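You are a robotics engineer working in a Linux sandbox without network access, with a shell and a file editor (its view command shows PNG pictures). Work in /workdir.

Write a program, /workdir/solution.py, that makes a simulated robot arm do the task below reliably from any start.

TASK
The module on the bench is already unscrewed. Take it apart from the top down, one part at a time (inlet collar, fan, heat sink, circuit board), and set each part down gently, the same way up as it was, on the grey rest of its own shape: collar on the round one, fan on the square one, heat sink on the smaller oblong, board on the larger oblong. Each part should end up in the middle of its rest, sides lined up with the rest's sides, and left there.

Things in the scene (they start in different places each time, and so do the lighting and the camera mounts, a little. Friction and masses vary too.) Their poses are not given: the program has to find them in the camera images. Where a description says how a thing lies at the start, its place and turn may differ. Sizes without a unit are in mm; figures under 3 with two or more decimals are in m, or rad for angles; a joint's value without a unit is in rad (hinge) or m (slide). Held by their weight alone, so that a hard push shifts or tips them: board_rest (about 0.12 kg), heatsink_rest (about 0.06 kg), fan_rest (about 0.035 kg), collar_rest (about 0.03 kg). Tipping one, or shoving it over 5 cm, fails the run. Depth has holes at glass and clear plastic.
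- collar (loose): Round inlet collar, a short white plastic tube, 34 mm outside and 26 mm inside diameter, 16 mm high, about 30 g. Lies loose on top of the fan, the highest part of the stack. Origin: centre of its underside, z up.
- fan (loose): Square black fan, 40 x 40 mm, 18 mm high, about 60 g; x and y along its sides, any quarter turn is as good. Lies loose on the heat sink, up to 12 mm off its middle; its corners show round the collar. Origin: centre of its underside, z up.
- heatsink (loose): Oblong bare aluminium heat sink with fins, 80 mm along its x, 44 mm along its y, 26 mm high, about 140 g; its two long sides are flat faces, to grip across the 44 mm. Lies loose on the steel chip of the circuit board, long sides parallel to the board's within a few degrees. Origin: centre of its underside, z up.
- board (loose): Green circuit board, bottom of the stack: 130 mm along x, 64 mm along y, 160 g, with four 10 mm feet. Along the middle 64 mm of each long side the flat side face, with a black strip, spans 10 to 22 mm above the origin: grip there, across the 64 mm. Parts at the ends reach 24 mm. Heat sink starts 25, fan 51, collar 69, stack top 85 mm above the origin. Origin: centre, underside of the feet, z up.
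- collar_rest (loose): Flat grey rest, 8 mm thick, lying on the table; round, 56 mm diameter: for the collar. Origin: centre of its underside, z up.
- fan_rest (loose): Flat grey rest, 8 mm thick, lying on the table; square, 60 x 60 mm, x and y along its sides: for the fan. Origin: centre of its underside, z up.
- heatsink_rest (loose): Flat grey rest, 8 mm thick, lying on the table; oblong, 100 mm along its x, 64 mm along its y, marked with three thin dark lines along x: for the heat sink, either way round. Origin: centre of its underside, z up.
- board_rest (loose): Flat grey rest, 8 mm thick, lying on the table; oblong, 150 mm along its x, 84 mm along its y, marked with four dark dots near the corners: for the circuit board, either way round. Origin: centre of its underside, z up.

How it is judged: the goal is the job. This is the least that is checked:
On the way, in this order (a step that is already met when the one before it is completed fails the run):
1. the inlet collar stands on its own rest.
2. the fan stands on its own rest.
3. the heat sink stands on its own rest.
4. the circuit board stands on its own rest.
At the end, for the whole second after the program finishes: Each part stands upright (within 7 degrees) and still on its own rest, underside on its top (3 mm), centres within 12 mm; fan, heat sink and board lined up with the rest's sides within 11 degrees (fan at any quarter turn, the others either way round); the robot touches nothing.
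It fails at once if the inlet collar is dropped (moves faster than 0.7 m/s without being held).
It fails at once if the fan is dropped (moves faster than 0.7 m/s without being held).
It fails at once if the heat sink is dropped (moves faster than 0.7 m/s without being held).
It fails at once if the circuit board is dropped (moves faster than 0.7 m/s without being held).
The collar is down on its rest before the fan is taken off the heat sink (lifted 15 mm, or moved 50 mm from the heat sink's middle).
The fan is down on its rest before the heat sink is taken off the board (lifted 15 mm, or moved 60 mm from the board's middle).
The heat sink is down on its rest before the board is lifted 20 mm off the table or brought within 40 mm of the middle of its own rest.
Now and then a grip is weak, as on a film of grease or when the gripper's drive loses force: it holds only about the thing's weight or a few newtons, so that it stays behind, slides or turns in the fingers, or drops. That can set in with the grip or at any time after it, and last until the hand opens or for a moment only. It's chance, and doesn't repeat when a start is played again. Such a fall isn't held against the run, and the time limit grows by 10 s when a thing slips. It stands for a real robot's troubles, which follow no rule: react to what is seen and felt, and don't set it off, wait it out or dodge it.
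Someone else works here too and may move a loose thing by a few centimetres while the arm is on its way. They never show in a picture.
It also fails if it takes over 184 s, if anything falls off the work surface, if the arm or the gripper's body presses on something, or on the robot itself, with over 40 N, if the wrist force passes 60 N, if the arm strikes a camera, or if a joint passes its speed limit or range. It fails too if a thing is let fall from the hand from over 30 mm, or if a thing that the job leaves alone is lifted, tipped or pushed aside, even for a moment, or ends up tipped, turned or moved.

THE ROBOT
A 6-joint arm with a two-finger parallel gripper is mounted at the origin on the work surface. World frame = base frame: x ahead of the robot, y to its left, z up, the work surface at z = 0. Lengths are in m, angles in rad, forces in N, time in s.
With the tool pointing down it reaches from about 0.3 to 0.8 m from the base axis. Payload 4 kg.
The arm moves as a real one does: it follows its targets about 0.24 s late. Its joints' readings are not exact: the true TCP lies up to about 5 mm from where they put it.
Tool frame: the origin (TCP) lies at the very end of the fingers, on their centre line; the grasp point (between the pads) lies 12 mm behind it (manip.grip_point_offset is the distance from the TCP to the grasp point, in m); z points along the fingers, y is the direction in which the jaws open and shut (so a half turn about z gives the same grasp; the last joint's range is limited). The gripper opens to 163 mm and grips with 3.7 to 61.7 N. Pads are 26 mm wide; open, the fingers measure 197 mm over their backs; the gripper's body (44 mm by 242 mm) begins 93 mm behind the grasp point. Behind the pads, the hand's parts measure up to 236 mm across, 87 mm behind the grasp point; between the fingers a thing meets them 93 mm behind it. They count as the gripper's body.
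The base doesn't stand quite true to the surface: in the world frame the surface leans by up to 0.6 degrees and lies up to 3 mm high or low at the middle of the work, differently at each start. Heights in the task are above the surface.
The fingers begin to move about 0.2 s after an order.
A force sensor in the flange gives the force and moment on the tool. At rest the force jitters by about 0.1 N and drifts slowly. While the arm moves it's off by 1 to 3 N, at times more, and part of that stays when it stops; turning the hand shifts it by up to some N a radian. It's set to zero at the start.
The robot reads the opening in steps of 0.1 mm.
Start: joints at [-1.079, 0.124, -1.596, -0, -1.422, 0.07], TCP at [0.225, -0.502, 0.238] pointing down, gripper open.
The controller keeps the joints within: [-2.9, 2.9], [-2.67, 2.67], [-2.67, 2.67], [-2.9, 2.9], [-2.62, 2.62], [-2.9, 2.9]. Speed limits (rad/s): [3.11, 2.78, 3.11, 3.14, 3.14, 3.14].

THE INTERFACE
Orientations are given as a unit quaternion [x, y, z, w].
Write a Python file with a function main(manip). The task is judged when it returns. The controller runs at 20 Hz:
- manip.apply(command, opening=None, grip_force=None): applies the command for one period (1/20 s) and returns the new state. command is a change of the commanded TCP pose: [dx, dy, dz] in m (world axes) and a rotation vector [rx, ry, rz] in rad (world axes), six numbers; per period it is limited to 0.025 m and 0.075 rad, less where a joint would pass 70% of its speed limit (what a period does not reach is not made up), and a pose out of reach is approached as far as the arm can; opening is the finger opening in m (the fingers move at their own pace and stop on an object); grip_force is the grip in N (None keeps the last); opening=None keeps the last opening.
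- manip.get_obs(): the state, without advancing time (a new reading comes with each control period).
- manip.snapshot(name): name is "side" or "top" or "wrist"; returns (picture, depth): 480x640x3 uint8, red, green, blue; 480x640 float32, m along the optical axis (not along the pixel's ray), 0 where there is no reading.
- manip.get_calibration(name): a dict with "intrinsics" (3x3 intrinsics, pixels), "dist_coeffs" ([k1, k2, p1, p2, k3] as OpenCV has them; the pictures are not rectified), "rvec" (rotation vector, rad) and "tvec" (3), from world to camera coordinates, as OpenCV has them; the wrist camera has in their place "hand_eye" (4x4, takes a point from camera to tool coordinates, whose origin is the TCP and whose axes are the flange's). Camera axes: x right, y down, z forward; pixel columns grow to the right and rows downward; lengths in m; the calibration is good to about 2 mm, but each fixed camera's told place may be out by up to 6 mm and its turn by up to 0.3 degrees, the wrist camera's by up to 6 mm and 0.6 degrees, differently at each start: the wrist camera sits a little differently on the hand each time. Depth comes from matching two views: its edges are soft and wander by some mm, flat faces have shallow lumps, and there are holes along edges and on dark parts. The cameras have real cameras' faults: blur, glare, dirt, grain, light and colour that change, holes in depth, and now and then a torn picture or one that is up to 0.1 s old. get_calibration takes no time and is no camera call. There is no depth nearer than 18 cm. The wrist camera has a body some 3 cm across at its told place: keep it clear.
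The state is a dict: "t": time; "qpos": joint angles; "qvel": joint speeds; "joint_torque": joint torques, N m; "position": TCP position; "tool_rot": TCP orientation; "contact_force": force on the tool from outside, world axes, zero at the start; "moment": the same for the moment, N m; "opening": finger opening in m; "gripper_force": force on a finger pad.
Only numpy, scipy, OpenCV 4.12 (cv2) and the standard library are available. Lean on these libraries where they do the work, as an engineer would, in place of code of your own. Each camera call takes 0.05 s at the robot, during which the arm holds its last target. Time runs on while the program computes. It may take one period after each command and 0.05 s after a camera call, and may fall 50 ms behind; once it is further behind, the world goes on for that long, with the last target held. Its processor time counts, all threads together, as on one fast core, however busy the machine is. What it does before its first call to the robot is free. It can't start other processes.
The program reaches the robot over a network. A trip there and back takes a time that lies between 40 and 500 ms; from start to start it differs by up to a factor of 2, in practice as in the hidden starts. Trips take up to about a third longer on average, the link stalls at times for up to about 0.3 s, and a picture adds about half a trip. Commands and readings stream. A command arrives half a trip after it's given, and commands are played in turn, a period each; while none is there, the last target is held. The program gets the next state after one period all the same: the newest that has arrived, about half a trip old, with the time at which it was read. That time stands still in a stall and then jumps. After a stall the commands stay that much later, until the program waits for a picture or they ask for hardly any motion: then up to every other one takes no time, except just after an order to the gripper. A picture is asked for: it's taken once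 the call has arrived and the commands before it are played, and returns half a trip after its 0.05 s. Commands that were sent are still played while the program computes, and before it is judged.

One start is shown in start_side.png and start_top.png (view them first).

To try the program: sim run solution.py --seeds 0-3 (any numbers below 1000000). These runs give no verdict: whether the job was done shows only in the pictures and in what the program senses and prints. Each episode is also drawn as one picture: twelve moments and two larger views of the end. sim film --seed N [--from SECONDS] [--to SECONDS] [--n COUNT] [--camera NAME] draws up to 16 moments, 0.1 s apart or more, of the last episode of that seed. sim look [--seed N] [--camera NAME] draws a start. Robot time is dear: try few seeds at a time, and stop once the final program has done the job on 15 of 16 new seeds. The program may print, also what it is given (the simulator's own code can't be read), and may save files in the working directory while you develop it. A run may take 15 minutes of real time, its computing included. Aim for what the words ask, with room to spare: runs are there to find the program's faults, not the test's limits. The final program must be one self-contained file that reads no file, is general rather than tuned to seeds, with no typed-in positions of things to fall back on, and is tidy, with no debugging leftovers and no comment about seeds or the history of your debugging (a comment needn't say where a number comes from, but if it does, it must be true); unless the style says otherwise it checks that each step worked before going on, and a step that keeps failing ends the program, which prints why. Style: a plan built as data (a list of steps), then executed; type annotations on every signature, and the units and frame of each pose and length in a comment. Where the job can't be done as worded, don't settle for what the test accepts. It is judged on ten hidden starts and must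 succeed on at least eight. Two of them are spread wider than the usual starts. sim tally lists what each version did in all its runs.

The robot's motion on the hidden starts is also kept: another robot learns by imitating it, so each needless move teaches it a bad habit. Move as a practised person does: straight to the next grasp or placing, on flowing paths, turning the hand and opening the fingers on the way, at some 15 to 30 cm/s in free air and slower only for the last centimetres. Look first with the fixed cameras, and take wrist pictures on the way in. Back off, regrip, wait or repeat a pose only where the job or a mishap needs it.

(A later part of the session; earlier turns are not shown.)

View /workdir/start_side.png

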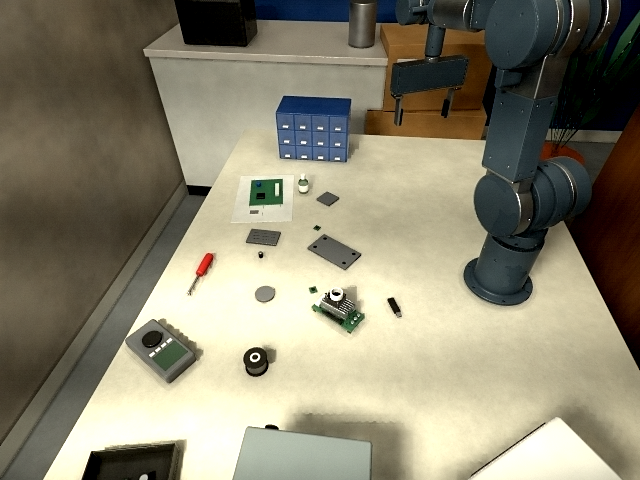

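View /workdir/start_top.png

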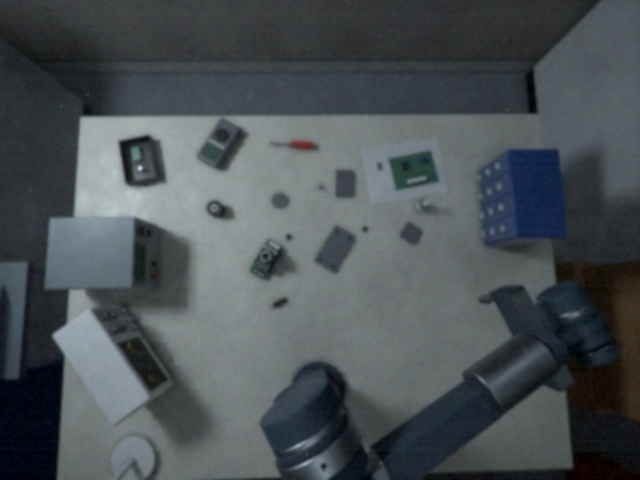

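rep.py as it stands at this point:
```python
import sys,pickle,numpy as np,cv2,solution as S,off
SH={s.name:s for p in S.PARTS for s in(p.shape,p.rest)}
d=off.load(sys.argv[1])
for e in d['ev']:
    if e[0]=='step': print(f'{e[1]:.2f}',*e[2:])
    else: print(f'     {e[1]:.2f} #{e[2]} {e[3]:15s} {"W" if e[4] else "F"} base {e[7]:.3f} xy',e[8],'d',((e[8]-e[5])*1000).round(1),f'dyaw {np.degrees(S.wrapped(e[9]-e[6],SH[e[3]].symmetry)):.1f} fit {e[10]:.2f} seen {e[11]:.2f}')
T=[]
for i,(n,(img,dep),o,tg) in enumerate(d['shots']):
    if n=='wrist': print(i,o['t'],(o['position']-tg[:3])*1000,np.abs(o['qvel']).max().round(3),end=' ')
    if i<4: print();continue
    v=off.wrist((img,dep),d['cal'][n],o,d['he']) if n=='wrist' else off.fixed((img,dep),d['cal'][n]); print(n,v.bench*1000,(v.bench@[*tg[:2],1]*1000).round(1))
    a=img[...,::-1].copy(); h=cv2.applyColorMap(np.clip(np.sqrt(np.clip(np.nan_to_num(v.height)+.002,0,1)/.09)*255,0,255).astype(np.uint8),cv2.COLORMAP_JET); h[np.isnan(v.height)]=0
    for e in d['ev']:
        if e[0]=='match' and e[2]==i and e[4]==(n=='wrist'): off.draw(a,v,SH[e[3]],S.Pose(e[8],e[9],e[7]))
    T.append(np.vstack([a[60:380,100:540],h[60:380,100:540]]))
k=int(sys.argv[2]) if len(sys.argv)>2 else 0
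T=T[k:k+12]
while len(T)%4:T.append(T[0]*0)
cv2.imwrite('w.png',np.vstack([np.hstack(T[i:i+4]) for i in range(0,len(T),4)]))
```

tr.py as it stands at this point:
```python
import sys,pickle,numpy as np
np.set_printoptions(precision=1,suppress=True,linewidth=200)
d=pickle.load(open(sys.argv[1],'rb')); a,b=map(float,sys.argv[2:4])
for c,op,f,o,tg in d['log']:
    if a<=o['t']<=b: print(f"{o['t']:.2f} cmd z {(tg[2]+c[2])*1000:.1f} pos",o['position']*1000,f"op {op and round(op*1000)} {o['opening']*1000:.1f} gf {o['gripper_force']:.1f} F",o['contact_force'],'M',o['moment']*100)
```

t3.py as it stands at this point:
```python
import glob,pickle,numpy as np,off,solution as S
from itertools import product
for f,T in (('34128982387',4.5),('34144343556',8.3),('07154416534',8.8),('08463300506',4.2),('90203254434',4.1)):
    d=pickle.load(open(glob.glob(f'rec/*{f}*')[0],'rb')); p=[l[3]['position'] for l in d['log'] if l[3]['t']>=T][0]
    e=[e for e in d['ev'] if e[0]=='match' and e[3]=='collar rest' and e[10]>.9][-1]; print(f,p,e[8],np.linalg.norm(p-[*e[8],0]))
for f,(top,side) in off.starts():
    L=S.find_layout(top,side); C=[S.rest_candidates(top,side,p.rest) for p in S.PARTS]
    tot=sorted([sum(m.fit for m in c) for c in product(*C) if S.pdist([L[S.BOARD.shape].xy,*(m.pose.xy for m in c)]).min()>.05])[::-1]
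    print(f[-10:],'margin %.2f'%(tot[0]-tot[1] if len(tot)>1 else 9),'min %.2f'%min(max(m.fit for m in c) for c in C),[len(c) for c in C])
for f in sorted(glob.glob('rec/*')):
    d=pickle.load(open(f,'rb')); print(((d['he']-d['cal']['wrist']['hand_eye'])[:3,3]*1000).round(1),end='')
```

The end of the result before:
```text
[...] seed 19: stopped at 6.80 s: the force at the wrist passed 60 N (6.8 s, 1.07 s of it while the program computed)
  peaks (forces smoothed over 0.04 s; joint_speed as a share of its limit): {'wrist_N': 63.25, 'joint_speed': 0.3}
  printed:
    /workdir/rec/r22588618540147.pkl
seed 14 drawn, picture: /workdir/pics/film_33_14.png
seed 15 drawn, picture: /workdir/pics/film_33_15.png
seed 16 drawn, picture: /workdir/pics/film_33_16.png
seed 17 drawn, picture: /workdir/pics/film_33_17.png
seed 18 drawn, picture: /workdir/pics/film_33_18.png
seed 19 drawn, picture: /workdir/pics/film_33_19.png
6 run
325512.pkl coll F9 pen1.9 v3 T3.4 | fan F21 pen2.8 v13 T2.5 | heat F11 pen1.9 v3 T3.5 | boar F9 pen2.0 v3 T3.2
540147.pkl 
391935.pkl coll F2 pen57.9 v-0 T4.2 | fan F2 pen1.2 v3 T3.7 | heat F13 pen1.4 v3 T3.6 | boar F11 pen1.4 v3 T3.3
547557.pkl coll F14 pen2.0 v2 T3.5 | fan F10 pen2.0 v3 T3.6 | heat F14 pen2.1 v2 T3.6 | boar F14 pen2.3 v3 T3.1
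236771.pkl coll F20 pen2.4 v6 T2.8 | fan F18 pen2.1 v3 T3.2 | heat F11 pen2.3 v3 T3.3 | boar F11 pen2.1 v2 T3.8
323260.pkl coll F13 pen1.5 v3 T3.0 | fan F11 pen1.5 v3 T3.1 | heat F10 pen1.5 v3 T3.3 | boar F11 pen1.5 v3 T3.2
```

```bash
cd /workdir; python3 rep.py rec/r22588618540147.pkl; python3 tr.py rec/r22588618540147.pkl 5.6 7; python3 -c "
import pickle,off,solution as S
d=off.load('rec/r22588618540147.pkl');print((d['he']-d['cal']['wrist']['hand_eye'])[:3,3])
import cv2,numpy as np
cv2.imwrite('w1.png',np.vstack([np.hstack([s[1][0][...,::-1] for s in d['shots'][i:i+2]]) for i in (0,2)]))
"; python3 tr.py rec/r22547714391935.pkl 11 13.7 | awk 'NR%3==0'
```

View /workdir/w.png

View /workdir/pics/film_33_19.png

```text
0.00 0 survey collar
     1.45 #3 fan             F base 0.051 xy [ 0.555 -0.224] d [-0.7  7.8] dyaw -3.1 fit 0.93 seen 0.50
     1.45 #3 fan             F base 0.051 xy [0.396 0.573] d [-17.   -9.9] dyaw -2.5 fit 0.60 seen 0.21
     1.45 #3 fan             F base 0.051 xy [0.565 0.183] d [1.8 1.1] dyaw 30.4 fit 0.00 seen 1.00
     1.45 #3 heat sink       F base 0.025 xy [0.392 0.572] d [-20.5 -10.9] dyaw -2.9 fit 0.78 seen 0.22
2.28 0 reach collar
0 0.2333 [0.006 0.001 0.001] 0.003 
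1 0.5667 [ 0.018 -0.026  0.267] 0.002 


5.63 cmd z 149.2 pos [340.2 221.4 162.1] op 58 58.0 gf 0.0 F [-0.7 -0.6 -1.3] M [-0.7 -1.   0.3]
5.68 cmd z 147.8 pos [342.2 234.6 160.8] op 58 58.0 gf 0.0 F [ 0.3  0.  -0.2] M [-1.9  1.2  0.6]
5.73 cmd z 146.4 pos [344.3 247.8 159.4] op 58 58.0 gf 0.0 F [ 0.2 -0.1 -0.6] M [-0.3  0.6 -0.4]
5.78 cmd z 145.0 pos [346.4 261.1 158.1] op 58 58.0 gf 0.0 F [-0.5 -0.2 -0.3] M [ 0.4  0.4 -0.4]
5.83 cmd z 143.6 pos [348.5 274.3 156.8] op 58 58.0 gf 0.0 F [-0.6  0.3  0.4] M [-0.2  1.2 -0.2]
5.88 cmd z 142.2 pos [350.6 287.5 155.5] op 58 58.0 gf 0.0 F [-0.5  1.   0. ] M [1.  1.3 0.5]
5.93 cmd z 140.8 pos [352.7 300.8 154.2] op 58 58.0 gf 0.0 F [-1.   0.  -0.3] M [-0.8 -1.1 -0.7]
5.98 cmd z 139.4 pos [354.8 314.1 152.9] op 58 58.0 gf 0.0 F [-0.4  0.5  0.1] M [-1.8  1.  -2.8]
6.03 cmd z 138.0 pos [357.  327.3 151.5] op 58 58.0 gf 0.0 F [-0.4  0.6 -0.6] M [-1.9  1.3 -0.1]
6.08 cmd z 136.6 pos [359.1 340.6 150.2] op 58 58.0 gf 0.0 F [-0.3  0.4 -1.3] M [-0.7  1.   1. ]
6.13 cmd z 135.2 pos [361.2 353.9 148.9] op 58 58.0 gf 0.0 F [ 0.5 -0.6 -1.4] M [-0.9  0.5 -0. ]
6.18 cmd z 133.8 pos [363.3 367.2 147.6] op 58 58.0 gf 0.0 F [ 0.3  0.3 -1.7] M [-1.  -0.1 -1.7]
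6.23 cmd z 132.4 pos [365.5 380.5 146.2] op 58 58.0 gf 0.0 F [-0.4  0.  -0.6] M [-0.4 -0.1 -0.4]
6.28 cmd z 131.0 pos [367.7 393.9 144.9] op 58 58.0 gf 0.0 F [-0.3 -0.3 -1.2] M [-1.7  0.9  0.6]
6.33 cmd z 129.6 pos [370.1 407.6 143.6] op 58 58.0 gf 0.0 F [-0.5 -0.7  0.2] M [-0.7  2.1  0.2]
6.38 cmd z 128.3 pos [372.6 421.4 142.2] op 58 58.0 gf 0.0 F [ 0.2 -0.9 -0.7] M [2.7 0.2 1. ]
6.43 cmd z 127.2 pos [374.9 434.9 140.9] op 58 58.0 gf 0.0 F [ 0.1 -0.1  0.1] M [-0.4  1.2  0.6]
6.48 cmd z 126.4 pos [376.9 448.1 139.6] op 58 58.0 gf 0.0 F [-0.1  0.6 -0.5] M [-0.9  0.8  1.7]
6.53 cmd z 125.8 pos [379.1 461.4 138.2] op 58 58.0 gf 0.0 F [-0.4  1.3  0.6] M [-1.1  1.1 -2.1]
6.58 cmd z 125.5 pos [381.2 474.8 136.9] op 58 58.0 gf 0.0 F [-0.7  0.5  0.5] M [-0.5  1.4 -0.2]
6.63 cmd z 125.4 pos [383.3 488.1 135.6] op 58 58.0 gf 0.0 F [ 0.1 -0.1 -0.2] M [ 0.4 -0.2 -0.6]
6.68 cmd z 125.4 pos [385.5 501.3 134.3] op 58 58.0 gf 0.0 F [ 0.9  0.1 -0.6] M [ 1.1 -0.8 -0.9]
[0.    0.003 0.001]
11.12 cmd z 15.1 pos [612.5 196.1  18.7] op 0.0 32.5 gf 6.2 F [0.6 0.2 0.2] M [-1.2  2.9 -1.1]
11.28 cmd z 14.8 pos [612.4 196.1  16.8] op 0.0 32.5 gf 6.2 F [ 0.  -0.1  0.2] M [-0.9  3.3 -0.8]
11.43 cmd z 14.4 pos [612.5 196.1  16. ] op 0.0 32.5 gf 6.2 F [ 0.2 -0.2  0.1] M [ 0.5  2.  -1.4]
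11.58 cmd z 14.0 pos [612.5 196.1  15.5] op 0.0 32.5 gf 6.2 F [ 0.3 -0.2  0.1] M [-1.8  0.8  1.3]
11.73 cmd z 13.7 pos [612.5 196.1  15.1] op 0.0 32.5 gf 6.2 F [ 0.  -0.4  0.1] M [-0.3  1.9 -0.2]
11.88 cmd z 13.3 pos [612.5 196.1  14.6] op 0.0 32.5 gf 6.2 F [ 0.4 -0.4  0.5] M [3.  4.6 0.1]
12.03 cmd z 12.9 pos [612.5 196.1  14.4] op 0.0 32.5 gf 6.2 F [ 0.2 -0.3  1.4] M [-1.4  6.9  0.3]
12.18 cmd z 12.6 pos [612.6 196.1  14. ] op 0.0 32.5 gf 6.2 F [-0.3 -0.4  1.1] M [-1.2  6.8  0.4]
12.32 cmd z 12.2 pos [612.6 196.1  13.5] op 0.0 32.5 gf 6.2 F [0.4 0.2 1.4] M [ 1.9 -2.2  0. ]
12.48 cmd z 11.9 pos [612.5 196.1  13.1] op 0.0 32.5 gf 6.2 F [0.1 0.2 1.3] M [ 0.7 -1.6 -1.4]
12.62 cmd z 11.8 pos [612.5 196.1  12.8] op 0.0 32.5 gf 6.2 F [0.1 0.1 1.3] M [ 0.7 -2.2  0.5]
12.78 cmd z 11.8 pos [612.5 196.1  12.4] op 0.0 32.5 gf 6.2 F [0.5 0.2 1.2] M [ 2.5 -4.1 -0.4]
12.93 cmd z 11.8 pos [612.5 196.1  12.2] op 0.0 32.5 gf 6.2 F [ 0.1 -0.1  1.1] M [ 1.3 -4.4  1.5]
13.08 cmd z 11.8 pos [612.5 196.1  12.2] op 0.0 32.5 gf 6.2 F [-0.1  0.1  1.2] M [ 2.2 -3.  -0.8]
13.23 cmd z 11.8 pos [612.5 196.1  12.2] op 50 32.5 gf 6.2 F [ 0.2 -0.2  1.1] M [ 1.7 -2.3 -0.5]
13.38 cmd z 11.8 pos [612.5 196.1  12.2] op 50 32.5 gf 6.2 F [ 0.1 -0.1  0.9] M [ 1.6 -1.4  0.8]
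13.53 cmd z 11.8 pos [612.4 196.1  12.1] op 50 33.9 gf 0.0 F [-0.2  0.   0.5] M [-0.5  1.7 -0.6]
13.68 cmd z 12.8 pos [612.5 196.1  12.1] op 50 48.9 gf 0.0 F [-0.1 -0.1  0.4] M [-1.1  0.7 -0.1]
Traceback (most recent call last):
  File "/workdir/rep.py", line 19, in <module>
    cv2.imwrite('w.png',np.vstack([np.hstack(T[i:i+4]) for i in range(0,len(T),4)]))
                        ~~~~~~~~~^^^^^^^^^^^^^^^^^^^^^^^^^^^^^^^^^^^^^^^^^^^^^^^^^^
ValueError: need at least one array to concatenate
```

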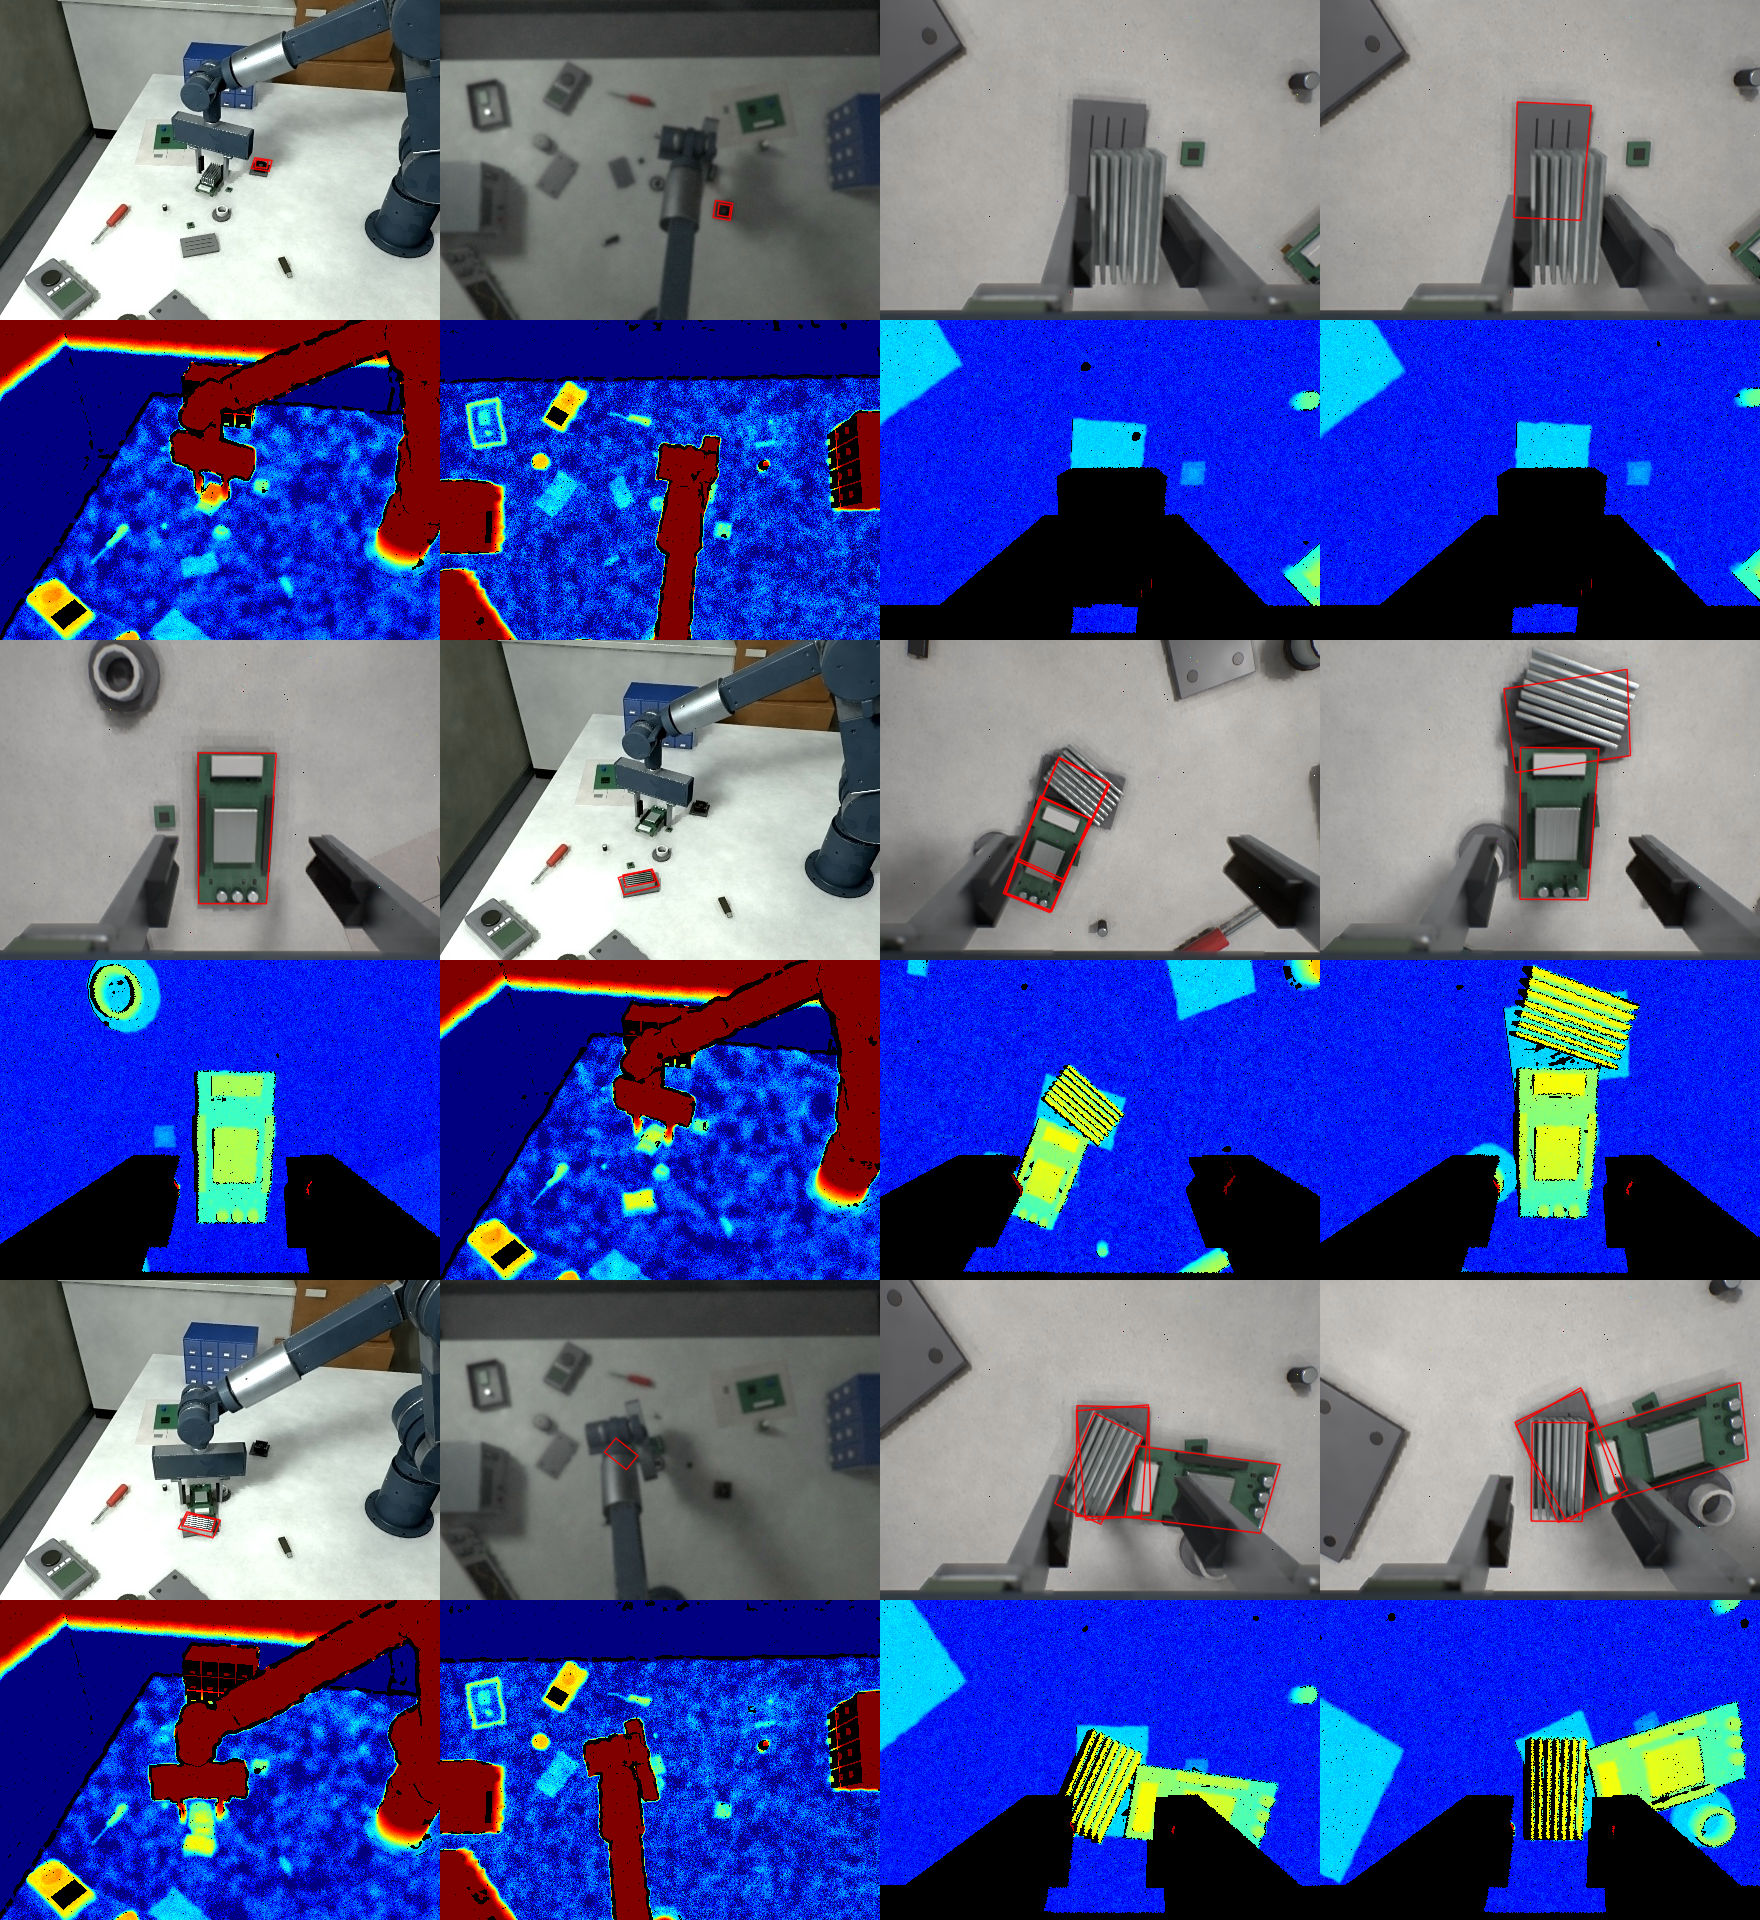

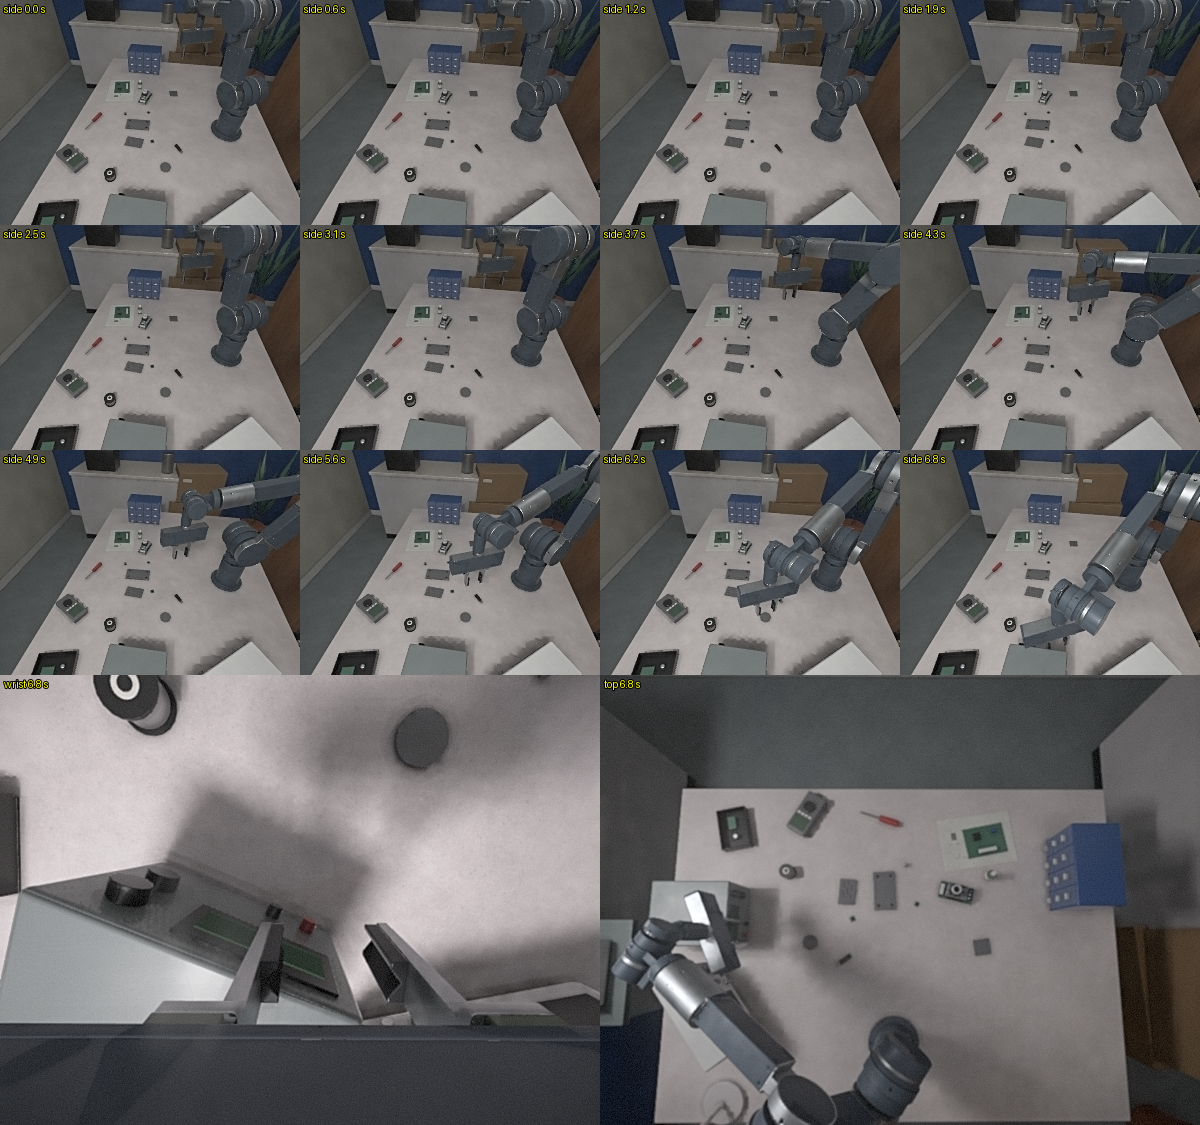

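```bash
cd /workdir; cat > t3.py <<'E'
import glob,pickle,numpy as np,off,solution as S
from itertools import product
from dataclasses import replace
seen=set()
for f,(top,side) in off.starts():
    P=top.surface(.218); r=[]
    for b in S.candidates(top,replace(S.BOARD.shape,above=.08),0):
        c=S.best_match(top,replace(S.FAN.shape,above=.022),replace(b.pose,base=.051),.035); k=S.best_match(top,replace(S.HEAT_SINK.shape,above=.04),replace(b.pose,base=.025),.02,.2)
        h=P[np.linalg.norm(P[:,:2]-c.pose.xy,axis=1)<.03,2].max(initial=0)
        r.append('%s b%.2f/%.2f s%.2f/%.2f c%.2f/%.2f h%.0f'%(b.pose.xy.round(2),b.fit,b.seen,k.fit,k.seen,c.fit,c.seen,h*1000))
    print(f[-10:],' | '.join(r))
    L=S.find_layout(top,side); C=[S.rest_candidates(top,side,p.rest) for p in S.PARTS]
    T=sorted([(-sum(m.fit for m in c),i,c) for i,c in enumerate(product(*C)) if S.pdist([L[S.BOARD.shape].xy,*(m.pose.xy for m in c)]).min()>.05])
    if len(T)>1 and T[1][0]-T[0][0]<.35: print('       2nd',[(p.rest.name,b.pose.xy.round(2),round(a.fit,2),round(b.fit,2),round(min(np.linalg.norm(b.pose.xy-x.xy) for x in L.values()),3)) for p,a,b in zip(S.PARTS,T[0][2],T[1][2]) if a is not b])
E
python3 t3.py
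```

```text
888141.pkl [0.57 0.18] b0.64/0.66 s0.81/0.68 c0.95/0.50 h74 | [0.45 0.04] b0.70/0.56 s0.00/0.99 c0.00/1.00 h11 | [0.42 0.58] b0.58/0.38 s0.49/0.35 c0.60/0.25 h167
957846.pkl [ 0.41 -0.19] b0.61/0.67 s0.87/0.69 c0.94/0.50 h75 | [0.41 0.58] b0.65/0.30 s0.50/0.39 c0.60/0.30 h168 | [ 0.67 -0.03] b0.57/0.64 s0.00/1.00 c0.00/1.00 h11
813715.pkl [0.45 0.1 ] b0.72/0.65 s0.88/0.48 c0.89/0.54 h74 | [0.41 0.59] b0.56/0.29 s0.56/0.38 c0.61/0.20 h167 | [0.51 0.59] b0.60/0.30 s0.64/0.25 c0.54/0.43 h168
373131.pkl [0.51 0.23] b0.71/0.62 s0.84/0.68 c0.90/0.59 h72 | [ 0.39 -0.34] b0.64/0.61 s0.00/1.00 c0.00/1.00 h10 | [0.42 0.58] b0.58/0.34 s0.51/0.38 c0.62/0.21 h167
       2nd [('fan rest', array([0.57, 0.37]), 0.79, 0.6, np.float64(0.158))]
319292.pkl [0.52 0.01] b0.72/0.56 s0.00/0.99 c0.00/1.00 h10 | [ 0.65 -0.13] b0.61/0.71 s0.79/0.64 c0.92/0.48 h75 | [0.42 0.58] b0.50/0.32 s0.51/0.36 c0.58/0.21 h167
       2nd [('fan rest', array([0.59, 0.4 ]), 0.88, 0.64, np.float64(0.188))]
980185.pkl [0.57 0.34] b0.64/0.63 s0.75/0.52 c0.90/0.62 h74 | [0.41 0.58] b0.62/0.28 s0.43/0.35 c0.59/0.21 h168
       2nd [('fan rest', array([0.64, 0.42]), 0.94, 0.63, np.float64(0.112))]
836962.pkl [0.57 0.18] b0.64/0.66 s0.81/0.68 c0.95/0.50 h74 | [0.45 0.04] b0.70/0.56 s0.00/0.99 c0.00/1.00 h11 | [0.42 0.58] b0.58/0.38 s0.49/0.35 c0.60/0.25 h167
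899311.pkl [ 0.41 -0.19] b0.61/0.67 s0.87/0.69 c0.94/0.50 h75 | [0.41 0.58] b0.65/0.30 s0.50/0.39 c0.60/0.30 h168 | [ 0.67 -0.03] b0.57/0.64 s0.00/1.00 c0.00/1.00 h11
358139.pkl [0.45 0.1 ] b0.72/0.65 s0.88/0.48 c0.89/0.54 h74 | [0.41 0.59] b0.56/0.29 s0.56/0.38 c0.61/0.20 h167 | [0.51 0.59] b0.60/0.30 s0.64/0.25 c0.54/0.43 h168
287679.pkl [0.57 0.18] b0.64/0.66 s0.81/0.68 c0.95/0.50 h74 | [0.45 0.04] b0.70/0.55 s0.00/0.99 c0.00/1.00 h11 | [0.42 0.58] b0.58/0.38 s0.49/0.35 c0.60/0.25 h167
385117.pkl [0.45 0.1 ] b0.72/0.65 s0.88/0.47 c0.89/0.54 h74 | [0.41 0.59] b0.57/0.29 s0.56/0.38 c0.61/0.20 h167 | [0.51 0.59] b0.60/0.30 s0.64/0.25 c0.54/0.43 h168
982387.pkl [0.51 0.23] b0.71/0.62 s0.84/0.68 c0.90/0.59 h72 | [ 0.39 -0.34] b0.64/0.61 s0.00/1.00 c0.00/1.00 h10 | [0.42 0.58] b0.58/0.34 s0.51/0.38 c0.62/0.21 h167
       2nd [('fan rest', array([0.57, 0.37]), 0.78, 0.6, np.float64(0.157))]
343556.pkl [ 0.41 -0.19] b0.61/0.67 s0.87/0.69 c0.94/0.50 h75 | [0.41 0.58] b0.65/0.30 s0.50/0.39 c0.60/0.30 h168 | [ 0.67 -0.03] b0.57/0.64 s0.00/1.00 c0.00/1.00 h10
185818.pkl [ 0.55 -0.01] b0.82/0.59 s0.83/0.79 c0.93/0.56 h79 | [0.42 0.57] b0.51/0.27 s0.53/0.35 c0.58/0.19 h167
       2nd [('fan rest', array([0.59, 0.41]), 0.8, 0.64, np.float64(0.297))]
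334718.pkl [0.52 0.01] b0.72/0.56 s0.00/0.99 c0.00/1.00 h10 | [ 0.65 -0.13] b0.61/0.71 s0.79/0.64 c0.92/0.48 h75 | [0.42 0.58] b0.50/0.32 s0.51/0.36 c0.58/0.21 h167
       2nd [('fan rest', array([0.59, 0.4 ]), 0.79, 0.62, np.float64(0.188))]
988678.pkl [0.57 0.34] b0.64/0.63 s0.75/0.52 c0.90/0.62 h74 | [0.41 0.58] b0.62/0.28 s0.43/0.35 c0.59/0.20 h168
       2nd [('fan rest', array([0.64, 0.42]), 0.92, 0.64, np.float64(0.112))]
791068.pkl [ 0.57 -0.08] b0.69/0.70 s0.90/0.52 c0.87/0.53 h72 | [0.41 0.58] b0.57/0.33 s0.57/0.35 c0.60/0.23 h167
       2nd [('fan rest', array([0.71, 0.45]), 0.89, 0.64, np.float64(0.157))]
416534.pkl [ 0.63 -0.18] b0.71/0.57 s0.90/0.41 c0.91/0.64 h76 | [0.62 0.1 ] b0.61/0.57 s0.00/0.81 c0.01/0.79 h12 | [0.45 0.05] b0.50/0.54 s0.00/0.98 c0.00/0.99 h13
300506.pkl [ 0.5  -0.07] b0.77/0.64 s0.87/0.64 c0.92/0.43 h73 | [ 0.48 -0.3 ] b0.64/0.63 s0.00/1.00 c0.00/1.00 h11 | [0.42 0.58] b0.60/0.34 s0.57/0.36 c0.59/0.27 h168
421782.pkl [ 0.44 -0.24] b0.62/0.69 s0.83/0.48 c0.95/0.43 h76 | [0.45 0.01] b0.67/0.67 s0.00/0.99 c0.00/1.00 h13 | [0.42 0.58] b0.60/0.30 s0.47/0.42 c0.63/0.17 h168
945138.pkl [0.5  0.06] b0.92/0.54 s0.93/0.60 c0.87/0.65 h73 | [ 0.59 -0.23] b0.65/0.60 s0.00/1.00 c0.00/1.00 h11 | [0.42 0.58] b0.60/0.36 s0.57/0.33 c0.57/0.29 h168
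408304.pkl [0.48 0.24] b0.71/0.52 s0.85/0.68 c0.87/0.67 h72 | [0.37 0.61] b0.50/0.40 s0.60/0.05 c0.40/0.00 h167 | [ 0.36 -0.34] b0.36/0.60 s0.00/1.00 c0.00/1.00 h12
       2nd [('fan rest', array([0.57, 0.42]), 0.86, 0.56, np.float64(0.2))]
254434.pkl [ 0.56 -0.13] b0.66/0.73 s0.86/0.53 c0.95/0.48 h78 | [0.55 0.14] b0.64/0.74 s0.00/1.00 c0.00/1.00 h11 | [0.42 0.58] b0.57/0.32 s0.52/0.34 c0.57/0.19 h168
       2nd [('fan rest', array([0.67, 0.43]), 0.73, 0.58, np.float64(0.132))]
391935.pkl [0.42 0.01] b0.82/0.57 s0.91/0.65 c0.90/0.60 h72 | [0.41 0.58] b0.61/0.31 s0.49/0.39 c0.67/0.41 h167 | [ 0.5  -0.27] b0.54/0.74 s0.00/0.99 c0.00/0.99 h11
       2nd [('fan rest', array([0.62, 0.4 ]), 0.89, 0.62, np.float64(0.201))]
236771.pkl [0.46 0.06] b0.66/0.75 s0.83/0.72 c0.95/0.47 h74 | [0.41 0.57] b0.58/0.28 s0.50/0.33 c0.60/0.23 h167 | [0.67 0.1 ] b0.63/0.61 s0.00/1.00 c0.00/1.00 h11
323260.pkl [0.58 0.09] b0.73/0.52 s0.91/0.60 c0.93/0.49 h74 | [0.41 0.58] b0.63/0.31 s0.54/0.35 c0.56/0.24 h167 | [ 0.59 -0.22] b0.59/0.63 s0.00/0.98 c0.00/1.00 h11
547557.pkl [ 0.4 -0.2] b0.80/0.56 s0.91/0.43 c0.86/0.42 h75 | [0.52 0.11] b0.64/0.57 s0.00/1.00 c0.00/1.00 h12 | [0.41 0.58] b0.53/0.30 s0.49/0.36 c0.61/0.24 h167
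       2nd [('fan rest', array([0.56, 0.35]), 0.89, 0.65, np.float64(0.201))]
325512.pkl [0.7  0.06] b0.79/0.59 s0.87/0.68 c0.87/0.64 h72 | [0.42 0.58] b0.57/0.34 s0.50/0.34 c0.55/0.31 h165 | [0.51 0.58] b0.55/0.27 s0.62/0.29 c0.59/0.23 h166
540147.pkl [ 0.56 -0.23] b0.53/0.69 s0.79/0.51 c0.93/0.50 h71 | [0.41 0.58] b0.63/0.32 s0.51/0.29 c0.60/0.20 h167 | [0.56 0.18] b0.60/0.63 s0.00/0.99 c0.00/1.00 h12
       2nd [('fan rest', array([0.64, 0.42]), 0.78, 0.67, np.float64(0.25))]
```

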